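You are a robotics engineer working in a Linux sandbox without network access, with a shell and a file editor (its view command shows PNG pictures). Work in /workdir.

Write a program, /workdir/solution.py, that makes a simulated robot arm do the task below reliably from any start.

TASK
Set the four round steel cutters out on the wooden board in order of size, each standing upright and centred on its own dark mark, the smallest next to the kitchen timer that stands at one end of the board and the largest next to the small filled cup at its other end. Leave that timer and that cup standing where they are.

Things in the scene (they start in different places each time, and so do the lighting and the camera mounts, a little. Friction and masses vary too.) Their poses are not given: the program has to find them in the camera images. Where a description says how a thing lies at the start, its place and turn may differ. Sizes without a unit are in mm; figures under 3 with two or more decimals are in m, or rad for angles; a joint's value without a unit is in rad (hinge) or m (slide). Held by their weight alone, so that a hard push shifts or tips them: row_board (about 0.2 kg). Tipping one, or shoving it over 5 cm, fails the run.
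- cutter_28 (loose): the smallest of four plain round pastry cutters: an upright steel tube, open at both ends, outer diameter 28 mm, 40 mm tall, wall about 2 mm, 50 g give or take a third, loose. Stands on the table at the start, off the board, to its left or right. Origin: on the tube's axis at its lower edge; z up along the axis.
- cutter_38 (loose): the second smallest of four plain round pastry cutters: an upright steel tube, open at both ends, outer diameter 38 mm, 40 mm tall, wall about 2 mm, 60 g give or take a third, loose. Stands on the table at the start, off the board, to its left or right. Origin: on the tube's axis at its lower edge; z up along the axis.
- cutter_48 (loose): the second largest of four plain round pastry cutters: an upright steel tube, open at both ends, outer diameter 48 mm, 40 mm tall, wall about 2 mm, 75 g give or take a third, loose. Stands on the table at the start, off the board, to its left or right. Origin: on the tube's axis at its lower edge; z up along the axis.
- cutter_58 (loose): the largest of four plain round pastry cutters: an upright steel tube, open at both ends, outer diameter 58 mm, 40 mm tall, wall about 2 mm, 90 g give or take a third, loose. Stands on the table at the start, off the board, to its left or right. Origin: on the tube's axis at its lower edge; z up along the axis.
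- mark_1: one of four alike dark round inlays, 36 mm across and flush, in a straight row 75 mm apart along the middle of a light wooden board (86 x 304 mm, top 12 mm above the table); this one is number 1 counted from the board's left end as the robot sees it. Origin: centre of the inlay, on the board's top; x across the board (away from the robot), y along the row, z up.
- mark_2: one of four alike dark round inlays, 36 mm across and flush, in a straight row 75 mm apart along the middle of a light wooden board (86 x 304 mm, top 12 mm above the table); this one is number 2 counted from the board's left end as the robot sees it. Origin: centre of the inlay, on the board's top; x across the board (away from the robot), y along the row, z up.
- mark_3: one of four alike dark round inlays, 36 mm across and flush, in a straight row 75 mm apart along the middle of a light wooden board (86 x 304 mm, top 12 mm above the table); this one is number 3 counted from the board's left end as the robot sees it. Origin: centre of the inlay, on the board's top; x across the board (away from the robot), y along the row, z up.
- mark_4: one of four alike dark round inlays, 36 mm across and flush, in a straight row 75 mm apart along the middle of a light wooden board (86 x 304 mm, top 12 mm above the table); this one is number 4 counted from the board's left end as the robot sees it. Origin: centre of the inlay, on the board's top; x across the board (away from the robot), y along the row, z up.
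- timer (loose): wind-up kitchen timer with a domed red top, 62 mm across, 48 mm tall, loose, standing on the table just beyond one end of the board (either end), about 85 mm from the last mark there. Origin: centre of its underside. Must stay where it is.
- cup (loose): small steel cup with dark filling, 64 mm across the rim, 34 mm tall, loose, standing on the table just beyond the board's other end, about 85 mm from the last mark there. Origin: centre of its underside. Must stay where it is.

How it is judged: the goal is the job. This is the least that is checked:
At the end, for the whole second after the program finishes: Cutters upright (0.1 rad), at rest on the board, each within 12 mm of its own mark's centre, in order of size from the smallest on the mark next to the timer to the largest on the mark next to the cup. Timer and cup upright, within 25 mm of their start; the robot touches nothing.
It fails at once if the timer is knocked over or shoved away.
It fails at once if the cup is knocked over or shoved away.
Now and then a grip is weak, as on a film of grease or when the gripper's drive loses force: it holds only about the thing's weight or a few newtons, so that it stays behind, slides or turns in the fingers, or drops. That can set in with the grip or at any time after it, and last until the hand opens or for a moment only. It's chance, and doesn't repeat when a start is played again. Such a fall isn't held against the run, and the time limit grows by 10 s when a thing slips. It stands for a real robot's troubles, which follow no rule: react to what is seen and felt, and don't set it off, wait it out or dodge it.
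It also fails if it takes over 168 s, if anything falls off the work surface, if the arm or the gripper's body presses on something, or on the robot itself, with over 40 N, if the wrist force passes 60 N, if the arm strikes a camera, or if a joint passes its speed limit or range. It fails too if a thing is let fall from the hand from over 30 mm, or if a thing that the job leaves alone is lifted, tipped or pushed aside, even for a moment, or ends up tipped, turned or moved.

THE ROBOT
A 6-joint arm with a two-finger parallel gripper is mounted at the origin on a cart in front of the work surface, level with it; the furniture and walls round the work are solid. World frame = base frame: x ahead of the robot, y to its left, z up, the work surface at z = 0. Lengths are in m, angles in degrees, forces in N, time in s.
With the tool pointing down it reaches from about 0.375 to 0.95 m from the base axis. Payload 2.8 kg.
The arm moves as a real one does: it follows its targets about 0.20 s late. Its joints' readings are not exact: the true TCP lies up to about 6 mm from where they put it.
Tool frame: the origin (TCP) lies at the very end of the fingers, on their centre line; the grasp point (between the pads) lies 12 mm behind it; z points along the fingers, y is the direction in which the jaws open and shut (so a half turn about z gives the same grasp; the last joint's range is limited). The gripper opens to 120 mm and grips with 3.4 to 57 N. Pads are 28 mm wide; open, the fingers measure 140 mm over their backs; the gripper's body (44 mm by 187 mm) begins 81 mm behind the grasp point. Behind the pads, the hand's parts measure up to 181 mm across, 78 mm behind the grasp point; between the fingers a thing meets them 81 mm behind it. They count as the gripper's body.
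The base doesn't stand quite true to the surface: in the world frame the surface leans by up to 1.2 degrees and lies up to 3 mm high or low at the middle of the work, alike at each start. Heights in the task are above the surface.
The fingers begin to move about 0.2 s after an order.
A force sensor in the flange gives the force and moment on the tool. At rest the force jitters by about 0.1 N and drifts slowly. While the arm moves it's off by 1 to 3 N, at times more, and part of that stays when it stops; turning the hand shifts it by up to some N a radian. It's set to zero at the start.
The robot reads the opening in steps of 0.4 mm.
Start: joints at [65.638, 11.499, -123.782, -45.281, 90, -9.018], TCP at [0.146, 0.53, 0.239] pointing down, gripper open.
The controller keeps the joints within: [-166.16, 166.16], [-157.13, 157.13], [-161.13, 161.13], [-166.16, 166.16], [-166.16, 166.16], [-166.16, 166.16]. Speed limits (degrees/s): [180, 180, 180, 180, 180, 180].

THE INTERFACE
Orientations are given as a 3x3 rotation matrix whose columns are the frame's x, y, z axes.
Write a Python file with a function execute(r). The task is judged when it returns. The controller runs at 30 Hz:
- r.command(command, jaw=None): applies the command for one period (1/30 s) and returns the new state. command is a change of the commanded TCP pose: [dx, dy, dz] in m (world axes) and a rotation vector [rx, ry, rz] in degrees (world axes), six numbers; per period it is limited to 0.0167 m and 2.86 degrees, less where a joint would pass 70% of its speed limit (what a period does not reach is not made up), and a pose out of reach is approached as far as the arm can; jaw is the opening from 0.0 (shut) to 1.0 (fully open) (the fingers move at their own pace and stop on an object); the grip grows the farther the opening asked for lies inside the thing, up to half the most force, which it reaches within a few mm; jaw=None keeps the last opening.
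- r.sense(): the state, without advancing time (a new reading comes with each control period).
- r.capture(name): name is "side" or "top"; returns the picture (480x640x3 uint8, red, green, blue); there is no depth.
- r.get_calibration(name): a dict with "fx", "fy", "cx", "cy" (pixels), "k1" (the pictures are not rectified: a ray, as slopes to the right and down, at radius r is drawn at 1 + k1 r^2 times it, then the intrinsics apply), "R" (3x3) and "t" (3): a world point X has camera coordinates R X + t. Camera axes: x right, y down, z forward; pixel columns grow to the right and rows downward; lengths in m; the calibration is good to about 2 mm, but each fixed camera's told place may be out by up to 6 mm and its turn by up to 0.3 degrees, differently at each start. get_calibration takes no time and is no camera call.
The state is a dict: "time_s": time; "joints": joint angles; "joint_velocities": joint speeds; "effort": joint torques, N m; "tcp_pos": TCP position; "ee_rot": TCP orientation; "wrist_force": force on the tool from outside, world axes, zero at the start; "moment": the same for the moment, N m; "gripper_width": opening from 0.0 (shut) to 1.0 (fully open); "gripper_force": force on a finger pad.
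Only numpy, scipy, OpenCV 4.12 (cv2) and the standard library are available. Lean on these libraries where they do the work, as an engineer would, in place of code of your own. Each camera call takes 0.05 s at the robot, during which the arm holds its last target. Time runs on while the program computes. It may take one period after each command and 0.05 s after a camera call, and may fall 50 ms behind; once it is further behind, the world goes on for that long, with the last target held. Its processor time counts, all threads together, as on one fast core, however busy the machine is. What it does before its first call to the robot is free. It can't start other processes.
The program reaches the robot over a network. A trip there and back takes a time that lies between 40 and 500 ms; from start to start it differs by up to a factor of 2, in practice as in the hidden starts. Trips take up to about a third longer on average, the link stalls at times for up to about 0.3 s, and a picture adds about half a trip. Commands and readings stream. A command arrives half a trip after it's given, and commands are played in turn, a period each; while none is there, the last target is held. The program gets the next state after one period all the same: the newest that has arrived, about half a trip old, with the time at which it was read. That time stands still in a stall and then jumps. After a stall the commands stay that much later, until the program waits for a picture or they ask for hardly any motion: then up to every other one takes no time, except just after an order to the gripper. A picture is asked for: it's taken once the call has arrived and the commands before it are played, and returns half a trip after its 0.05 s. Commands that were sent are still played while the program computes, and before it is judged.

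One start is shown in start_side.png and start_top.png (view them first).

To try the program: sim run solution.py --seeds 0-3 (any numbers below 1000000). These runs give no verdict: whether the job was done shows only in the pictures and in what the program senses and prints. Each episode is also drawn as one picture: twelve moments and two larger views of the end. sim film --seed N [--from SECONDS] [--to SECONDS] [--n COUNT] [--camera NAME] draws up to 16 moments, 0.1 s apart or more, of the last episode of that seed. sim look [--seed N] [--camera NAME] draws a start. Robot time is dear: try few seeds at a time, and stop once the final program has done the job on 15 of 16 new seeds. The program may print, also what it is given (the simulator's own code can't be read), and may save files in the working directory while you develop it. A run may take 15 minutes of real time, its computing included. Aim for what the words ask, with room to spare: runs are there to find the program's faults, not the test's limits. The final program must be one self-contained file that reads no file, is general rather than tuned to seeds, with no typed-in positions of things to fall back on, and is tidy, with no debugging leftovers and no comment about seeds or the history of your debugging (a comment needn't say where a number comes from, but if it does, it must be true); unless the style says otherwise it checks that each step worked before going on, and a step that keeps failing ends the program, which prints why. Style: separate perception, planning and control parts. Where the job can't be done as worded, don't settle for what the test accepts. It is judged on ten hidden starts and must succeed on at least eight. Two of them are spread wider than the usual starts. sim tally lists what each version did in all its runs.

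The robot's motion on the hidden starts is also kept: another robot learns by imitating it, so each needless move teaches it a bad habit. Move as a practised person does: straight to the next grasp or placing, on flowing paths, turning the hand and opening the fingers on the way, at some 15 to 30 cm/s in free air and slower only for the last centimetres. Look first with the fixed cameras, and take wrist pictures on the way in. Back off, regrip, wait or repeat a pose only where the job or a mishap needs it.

View /workdir/start_side.png

View /workdir/start_top.png

```bash
cd /workdir; ls -la; sim --help; sim run --help; sim look --help; sim film --help; nproc; python3 -V
```

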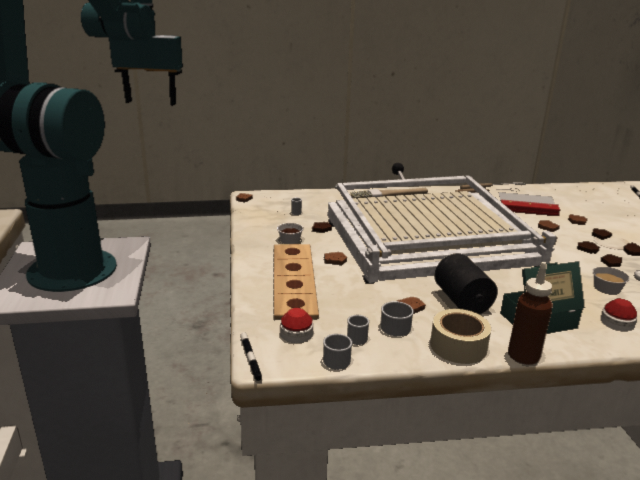

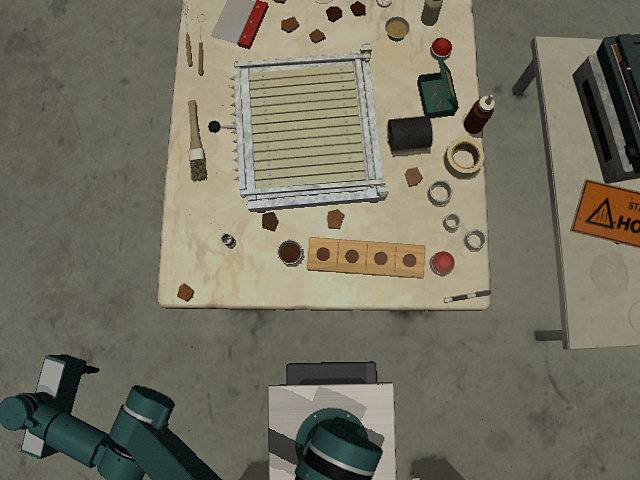

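```text
total 852
drwxr-xr-x  3 agent agent   4096 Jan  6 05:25 .
drwxr-xr-x 23 root  root    4096 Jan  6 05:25 ..
drwxr-xr-x  2 agent agent   4096 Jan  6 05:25 pics
-rw-r--r--  1 agent agent 353538 Jan  1  1970 start_side.png
-rw-r--r--  1 agent agent 502044 Jan  1  1970 start_top.png
usage: sim [-h] {run,look,film,tally} ...

positional arguments:
  {run,look,film,tally}

options:
  -h, --help            show this help message and exit
usage: sim run [-h] [--seeds SEEDS] [--film] program

positional arguments:
  program

options:
  -h, --help     show this help message and exit
  --seeds SEEDS
  --film
usage: sim look [-h] [--seed SEED] [--camera CAMERA]

options:
  -h, --help       show this help message and exit
  --seed SEED
  --camera CAMERA
usage: sim film [-h] [--seed SEED] [--from START] [--to STOP] [--n N]
                [--camera CAMERA]

options:
  -h, --help       show this help message and exit
  --seed SEED
  --from START
  --to STOP
  --n N
  --camera CAMERA
4
Python 3.13.15
```

```bash
cd /workdir; mkdir -p data; cat > grab.py <<'E'
import numpy as np, pickle, os, time
def execute(r):
    d={'s':r.sense()}
    for n in('top','side'):
        d[n]=r.capture(n); d[n+'_cal']=r.get_calibration(n)
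        print(n,d[n+'_cal'],r.sense()['time_s'])
    d['top2']=r.capture('top')
    print(d['s'])
    k=0
    while os.path.exists(f'/workdir/data/g{k}.pkl'):k+=1
    pickle.dump(d,open(f'/workdir/data/g{k}.pkl','wb'))
    print('saved',k)
E
time sim run grab.py --seeds 0-1; ls data pics; sim look --seed 2; sim tally
```

```text
seed 0: ran (2.56 s)
  peaks (forces smoothed over 0.04 s; joint_speed as a share of its limit): {'wrist_N': 0.25, 'joint_speed': 0.0}
  printed:
    top {'fx': 526.8095975826275, 'fy': 526.8095975826275, 'cx': 331.2203079831315, 'cy': 242.40548305952342, 'k1': -0.14318567763517226, 'R': array([[ 0.0025937 , -0.99994129,  0.01052089],
           [-0.98231094, -0.00451762, -0.18720258],
           [ 0.18723912, -0.00984924, -0.98226499]]), 't': array([0.00447237, 0.52392102, 1.25992993])} 0.2667
    side {'fx': 591.0693115879773, 'fy': 591.0693115879773, 'cx': 308.61759693218954, 'cy': 239.64242660347978, 'k1': -0.00862916263002684, 'R': array([[ 0.98269259, -0.18396511, -0.02172829],
           [-0.09908483, -0.42289702, -0.90074431],
           [ 0.1565167 ,  0.8873077 , -0.43380592]]), 't': array([-0.50027589,  0.08424483,  1.26584353])} 0.7167
    {'time_s': 0.0, 'joints': array([  65.63689031,   11.51335106, -124.1615253 ,  -45.0146376 ,
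             89.99811503,   -9.02083014]), 'joint_velocities': array([ 0.07181685, -0.01728296, -0.2652669 , -0.05875101, -0.24634184,
           -0.01690345]), 'effort': array([-4.45418978e-02, -4.11749634e+01,  1.54505311e+01, -3.81357929e+00,
            1.26340670e-02,  2.13080914e-03]), 'tcp_pos': array([0.14368532, 0.52630956, 0.23442214]), 'ee_rot': array([[ 0.26455767,  0.9643583 , -0.00472351],
           [ 0.96430265, -0.26459388, -0.01051052],
           [-0.01138572, -0.00177426, -0.99993361]]), 'wrist_force': array([0., 0., 0.]), 'moment': array([-4.75420733e-05, -6.68932160e-04,  4.04644020e-04]), 'gripper_force': 0.0, 'gripper_width': 0.9997834776815455}
    saved 0
seed 1: ran (2.91 s)
  peaks (forces smoothed over 0.04 s; joint_speed as a share of its limit): {'wrist_N': 0.25, 'joint_speed': 0.0}
  printed:
    top {'fx': 526.8095975826275, 'fy': 526.8095975826275, 'cx': 331.2203079831315, 'cy': 242.40548305952342, 'k1': -0.14318567763517226, 'R': array([[-0.01904382, -0.99974982,  0.01173123],
           [-0.9864271 ,  0.0168735 , -0.16333051],
           [ 0.16309171, -0.01468244, -0.98650166]]), 't': array([-0.00179372,  0.49200558,  1.26795607])} 0.3583
    side {'fx': 591.0693115879773, 'fy': 591.0693115879773, 'cx': 308.61759693218954, 'cy': 239.64242660347978, 'k1': -0.00862916263002684, 'R': array([[ 0.98577605, -0.16772272, -0.01070858],
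           [-0.08717532, -0.45581008, -0.88579774],
           [ 0.14368732,  0.87413172, -0.46394794]]), 't': array([-0.50507912,  0.05702766,  1.27635156])} 0.925
    {'time_s': 0.0, 'joints': array([  65.63805448,   11.51441796, -124.16314883,  -45.0157964 ,
             89.9984439 ,   -9.01775085]), 'joint_velocities': array([-0.07910344,  0.08910531, -0.2330782 ,  0.02299675,  0.17362221,
            0.17352329]), 'effort': array([-4.33844935e-02, -4.11819622e+01,  1.54531727e+01, -3.81278667e+00,
            1.85319418e-02,  4.96613317e-03]), 'tcp_pos': array([0.14366874, 0.52630282, 0.2344032 ]), 'ee_rot': array([[ 0.26458978,  0.96434941, -0.00473955],
           [ 0.96429354, -0.26462622, -0.0105326 ],
           [-0.01141131, -0.0017835 , -0.9999333 ]]), 'wrist_force': array([0., 0., 0.]), 'moment': array([0.0077533 , 0.00516857, 0.00292153]), 'gripper_force': 0.0, 'gripper_width': 0.9997834776815455}
    saved 1
2 run
data:
g0.pkl
g1.pkl

pics:
picture: /workdir/pics/look_1.png
version 1, grab.py: 2 runs, on seeds 0-1; peak wrist force 0 N, highest fall 0 mm, largest shift of a thing to be left alone 0 mm
The program as it stands hasn't run.

real	0m15.763s
user	0m0.054s
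sys	0m0.012s
```

```bash
cd /workdir; time sim run grab.py --seeds 2-13 | grep -E "^seed|saved"; cat > mont.py <<'E'
import pickle,cv2,numpy as np,sys
ks=[int(a) for a in sys.argv[1:]]
rows=[]
for k in ks:
    d=pickle.load(open(f'data/g{k}.pkl','rb'))
    t=cv2.resize(d['top'][140:330,140:520],None,fx=2.4,fy=2.4,interpolation=cv2.INTER_CUBIC)
    s=cv2.resize(d['side'][170:398,200:520],None,fx=2,fy=2,interpolation=cv2.INTER_CUBIC)
    rows.append(np.hstack([t,s]))
cv2.imwrite('m.png',np.vstack(rows)[...,::-1])
E
python3 mont.py 0 1 2; cp m.png m0.png;python3 mont.py 3 4 5; cp m.png m1.png;python3 mont.py 6 7 8; cp m.png m2.png; python3 mont.py 9 10 11; ls pics
```

View /workdir/m0.png

View /workdir/m1.png

View /workdir/m2.png

View /workdir/m.png

```text
seed 2: ran (2.68 s)
    saved 2
seed 3: ran (2.59 s)
    saved 3
seed 4: ran (2.82 s)
    saved 5
seed 5: ran (2.68 s)
    saved 4
seed 6: ran (2.37 s)
    saved 6
seed 7: ran (3.05 s)
    saved 9
seed 8: ran (2.52 s)
    saved 7
seed 9: ran (2.44 s)
    saved 8
seed 10: ran (3.05 s)
    saved 10
seed 11: ran (2.83 s)
    saved 11
seed 12: ran (2.95 s)
    saved 12
seed 13: ran (2.51 s)
    saved 13
look_1.png

real	0m48.328s
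user	0m0.057s
sys	0m0.011s
```

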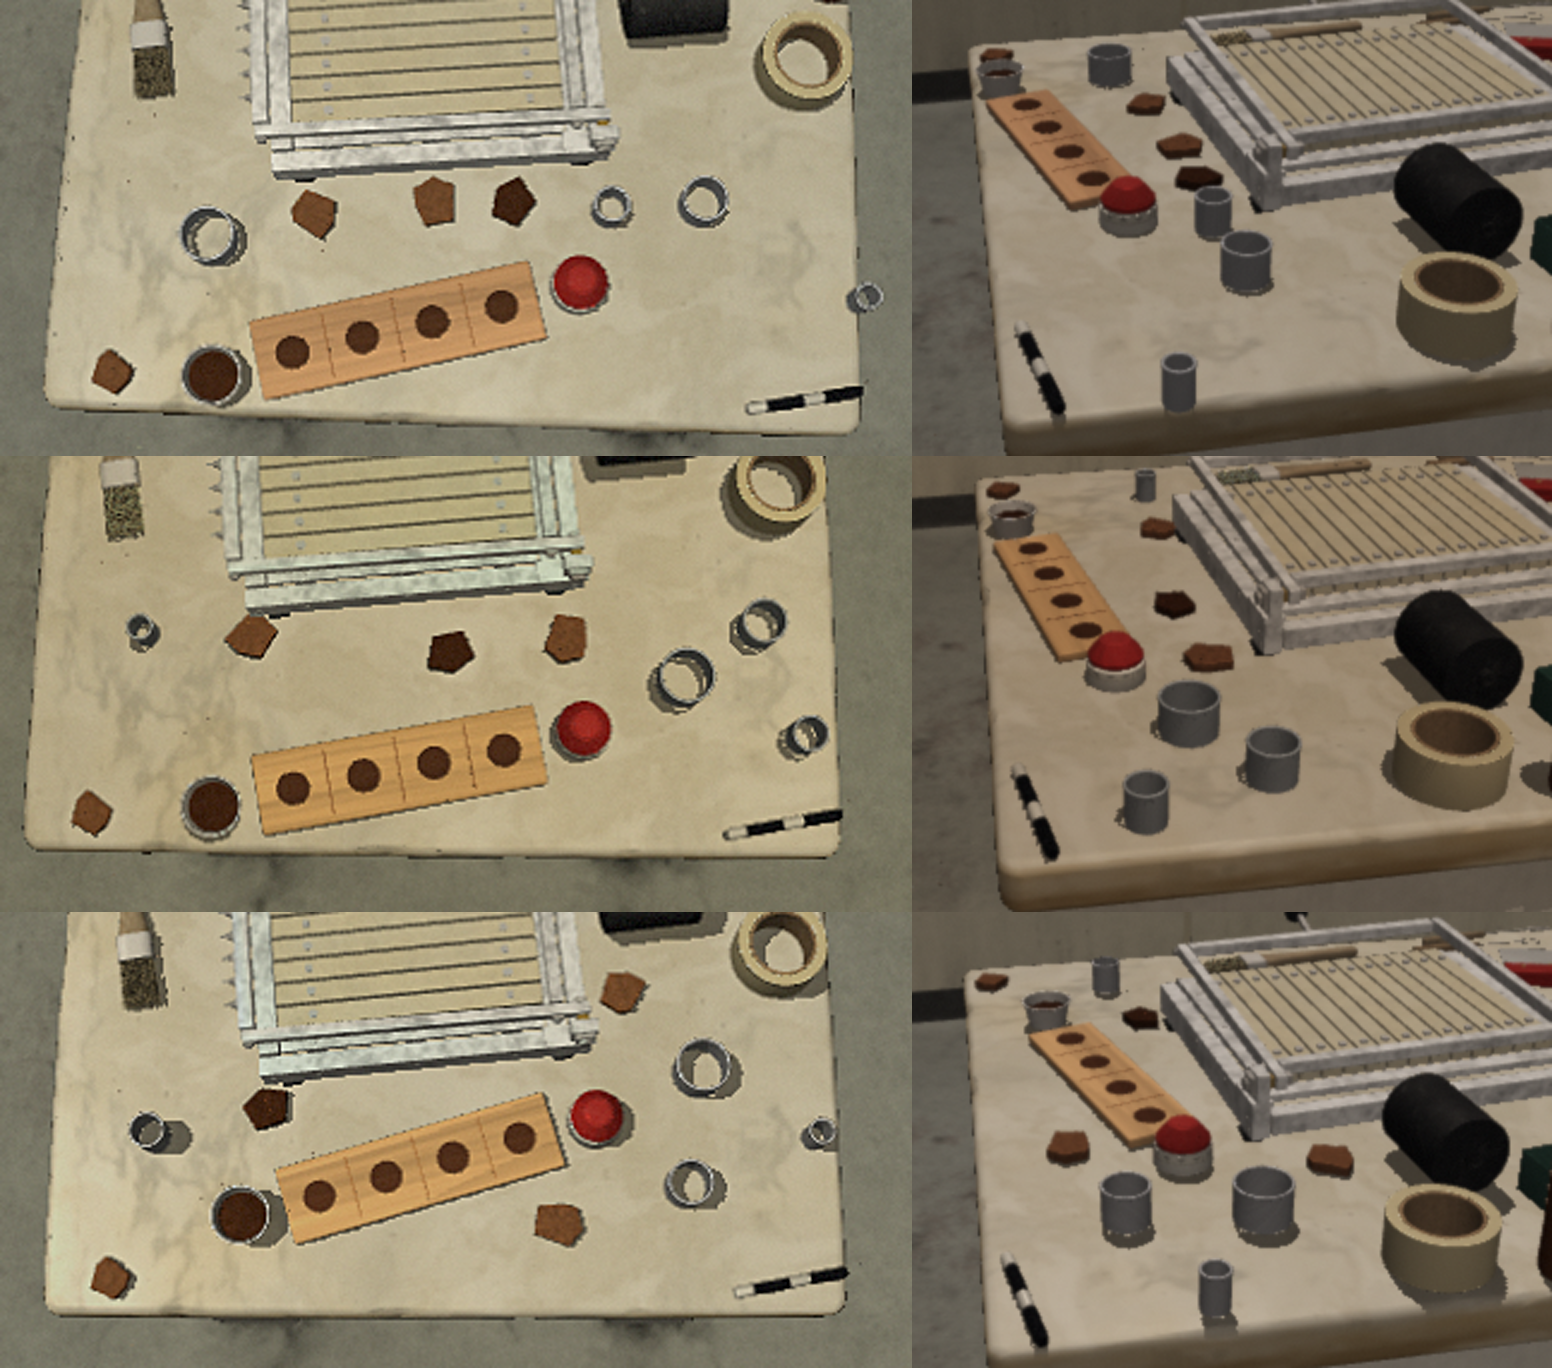

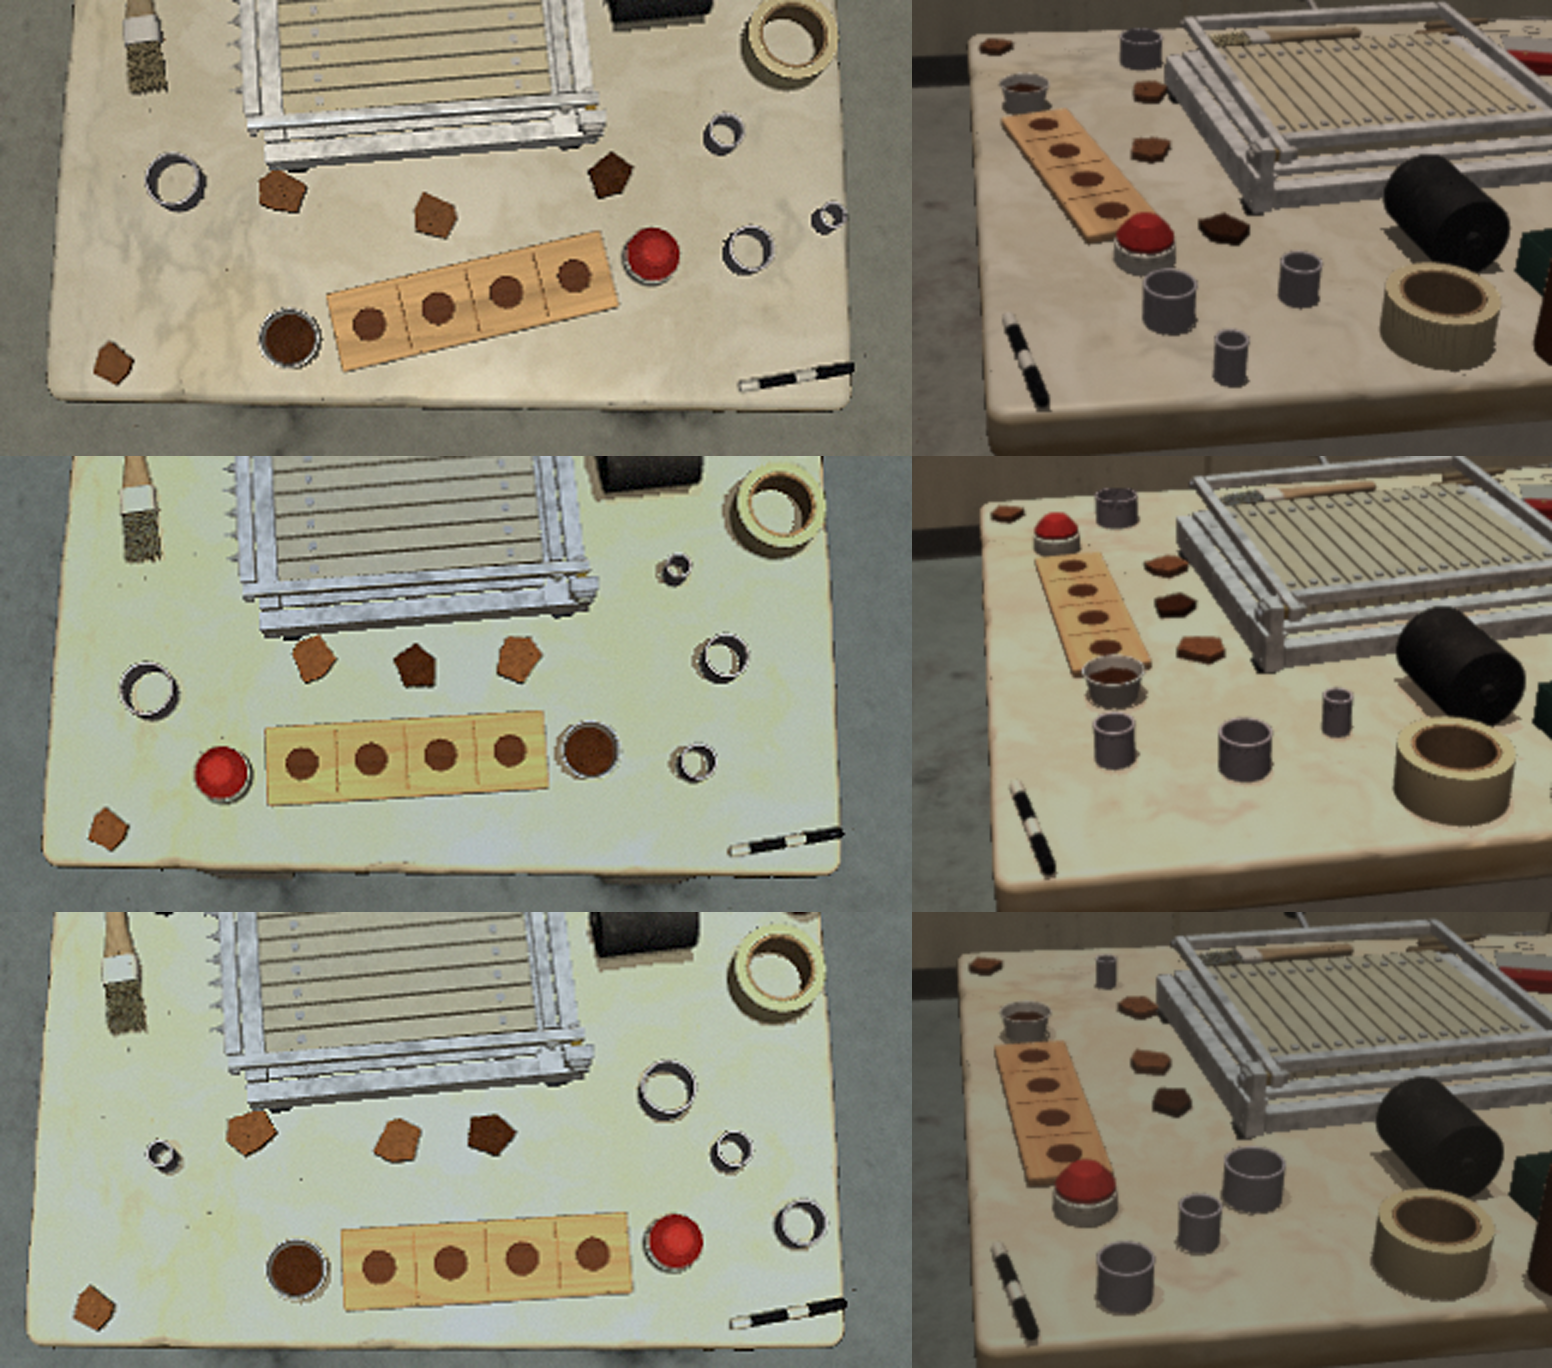

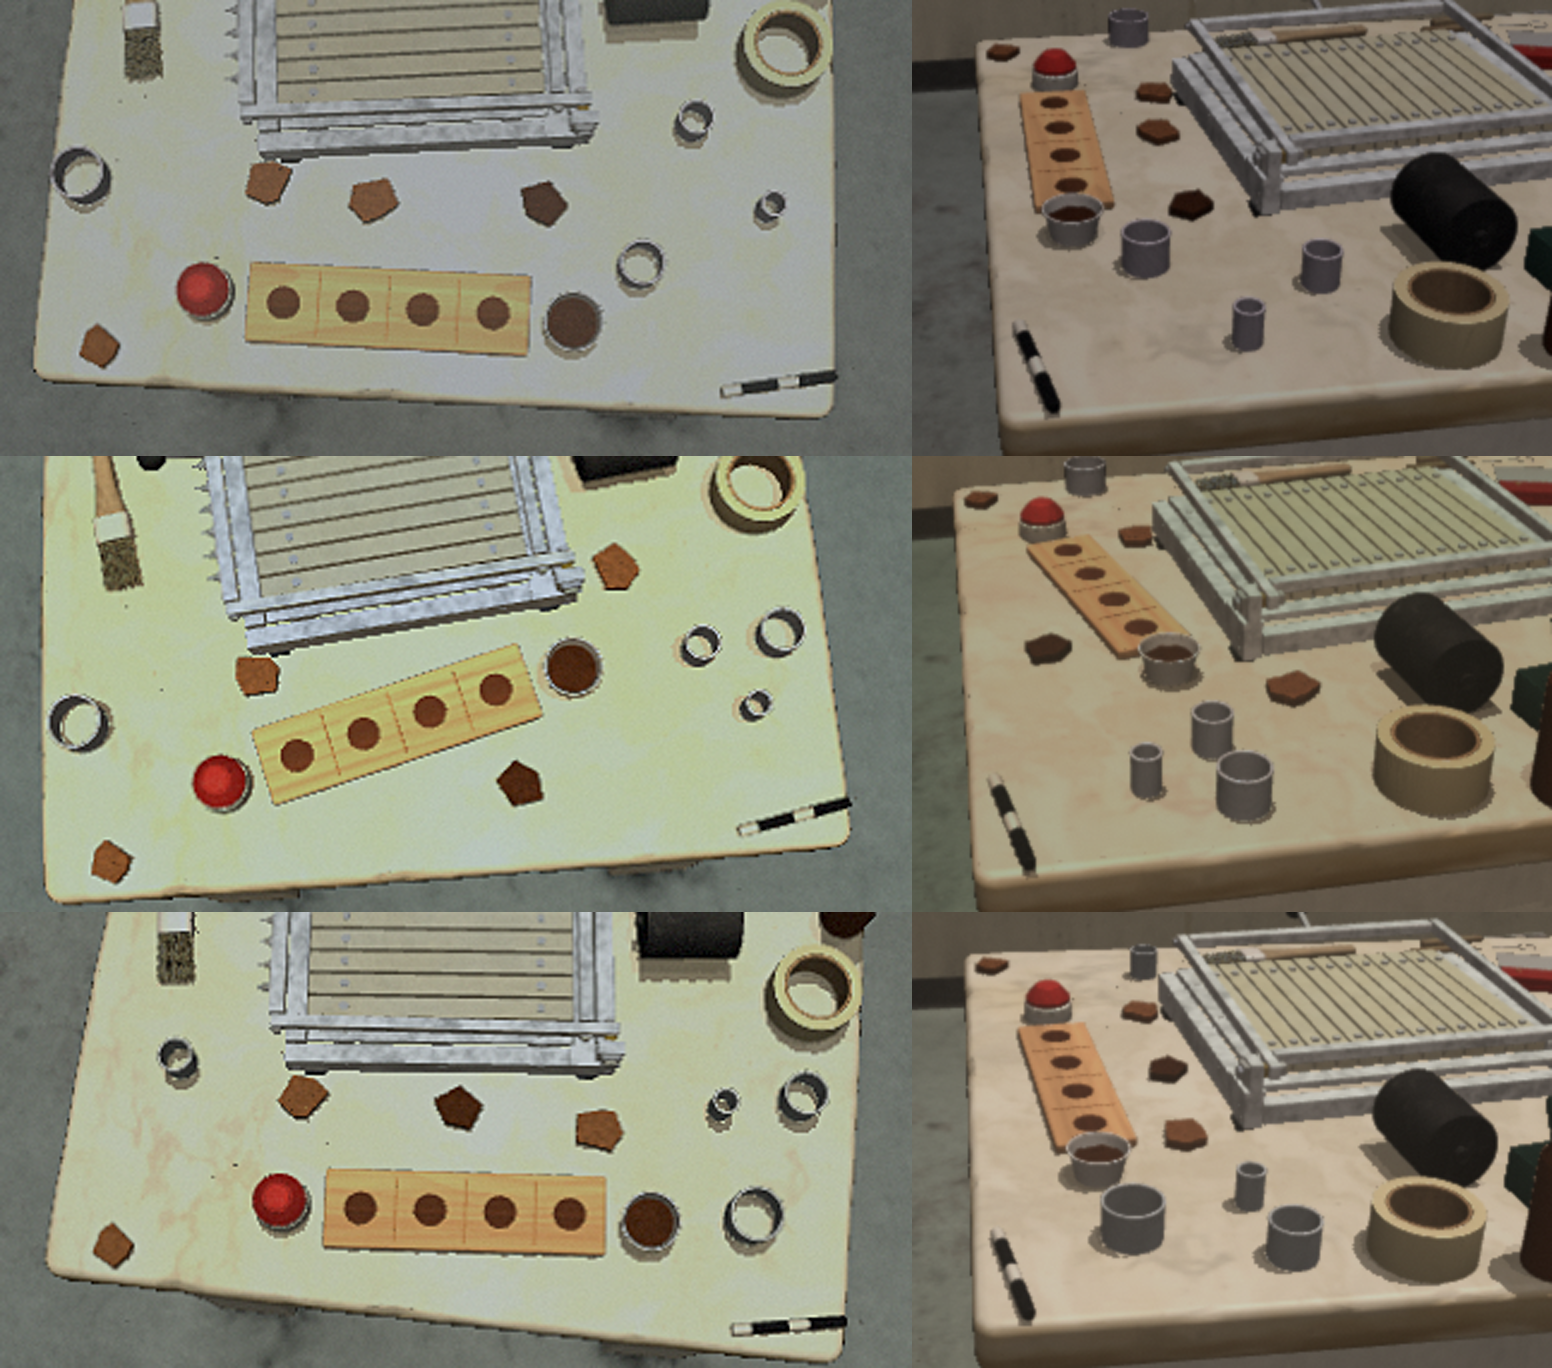

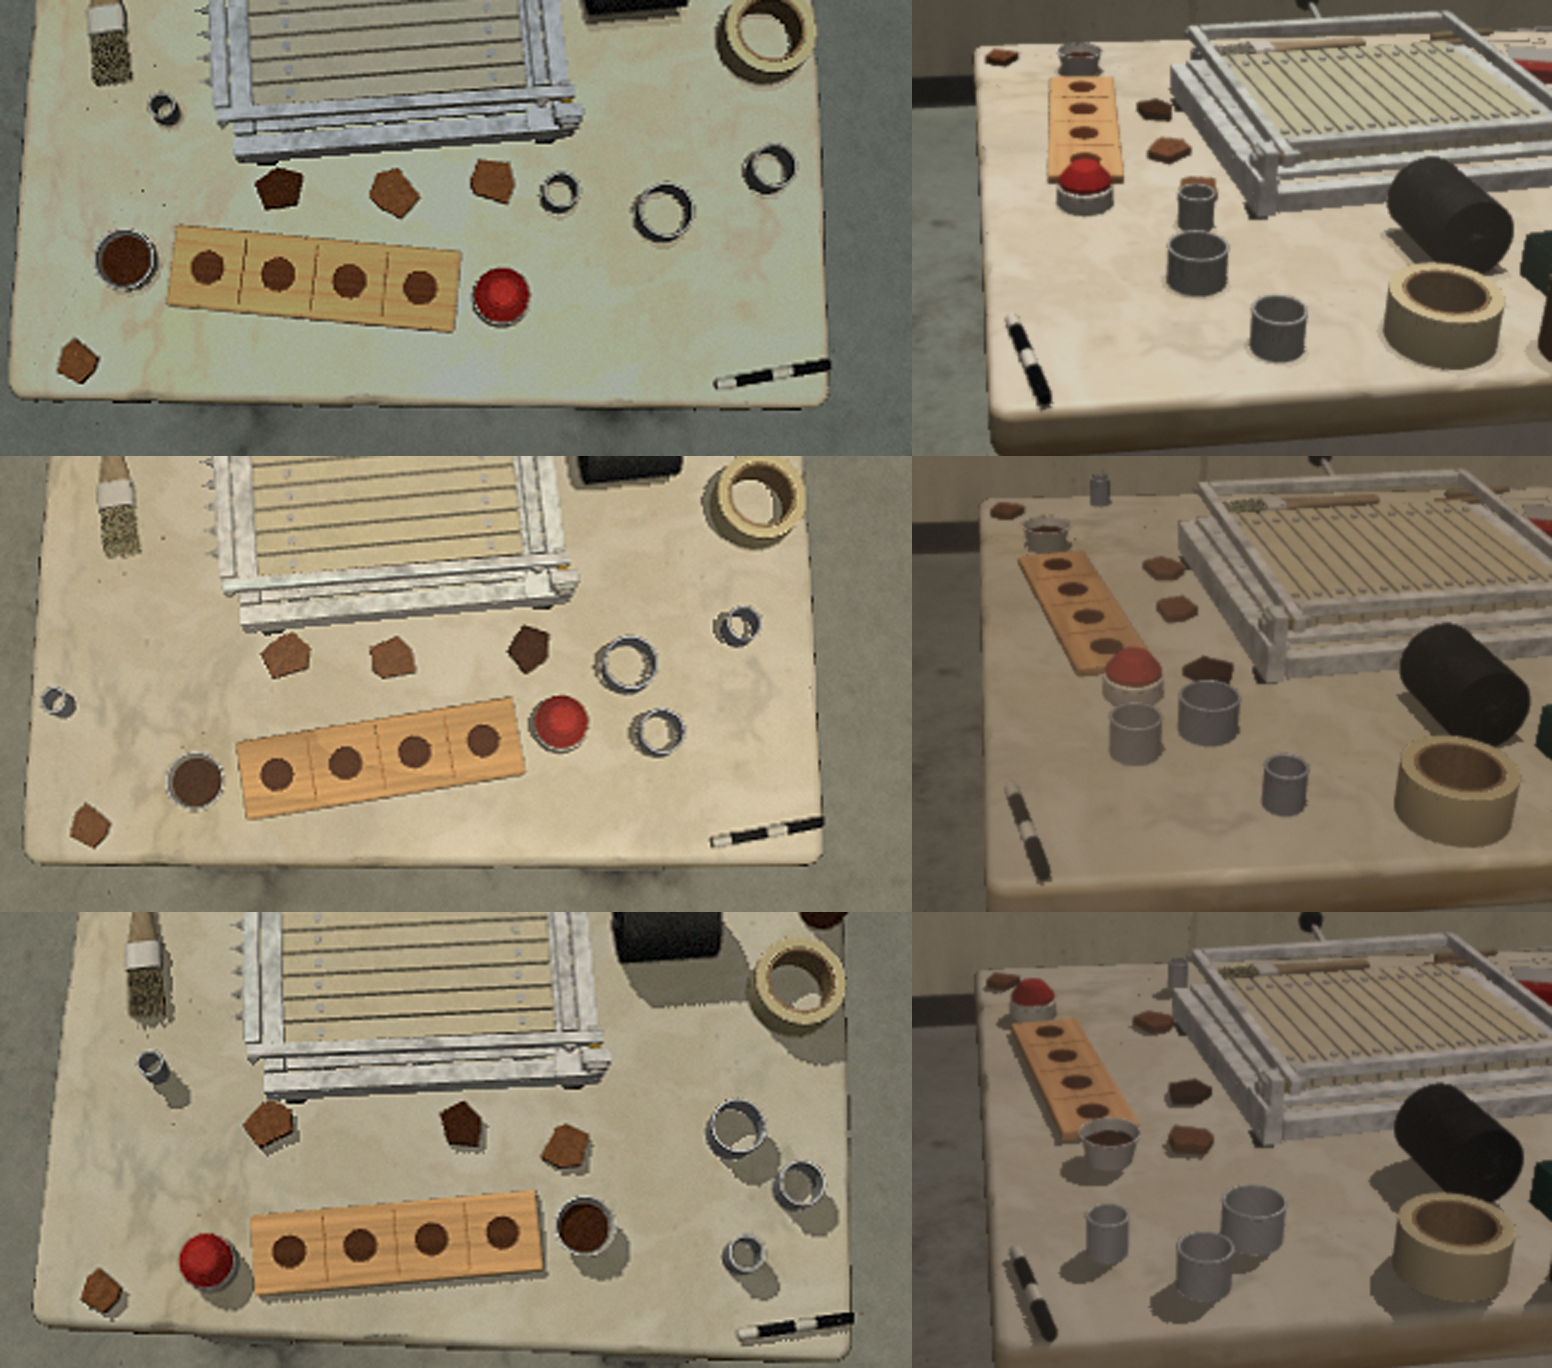

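```bash
cd /workdir; cat > z.py <<'E'
import pickle,cv2,numpy as np,sys
rows=[]
for k in (0,6,11,10):
    d=pickle.load(open(f'data/g{k}.pkl','rb'))
    t=cv2.resize(d['top'][190:290,380:520],None,fx=5,fy=5,interpolation=cv2.INTER_NEAREST)
    s=cv2.resize(d['side'][265:365,270:410],None,fx=5,fy=5,interpolation=cv2.INTER_NEAREST)
    rows.append(np.hstack([t,s]))
    print((d['top'].astype(float)-d['top2']).std(), [(-d[c]['R'].T@d[c]['t']).round(3) for c in('top_cal','side_cal')])
cv2.imwrite('m.png',np.vstack(rows)[...,::-1])
E
python3 z.py
```

View /workdir/m.png

```text
2.6896683499575276 [array([0.279, 0.019, 1.336]), array([ 0.302, -1.18 ,  0.614])]
2.8416053669991452 [array([ 0.263, -0.012,  1.359]), array([ 0.305, -1.184,  0.638])]
2.7944442723825906 [array([0.256, 0.005, 1.329]), array([ 0.307, -1.182,  0.619])]
2.7087582742251852 [array([0.268, 0.003, 1.362]), array([ 0.316, -1.159,  0.614])]
```

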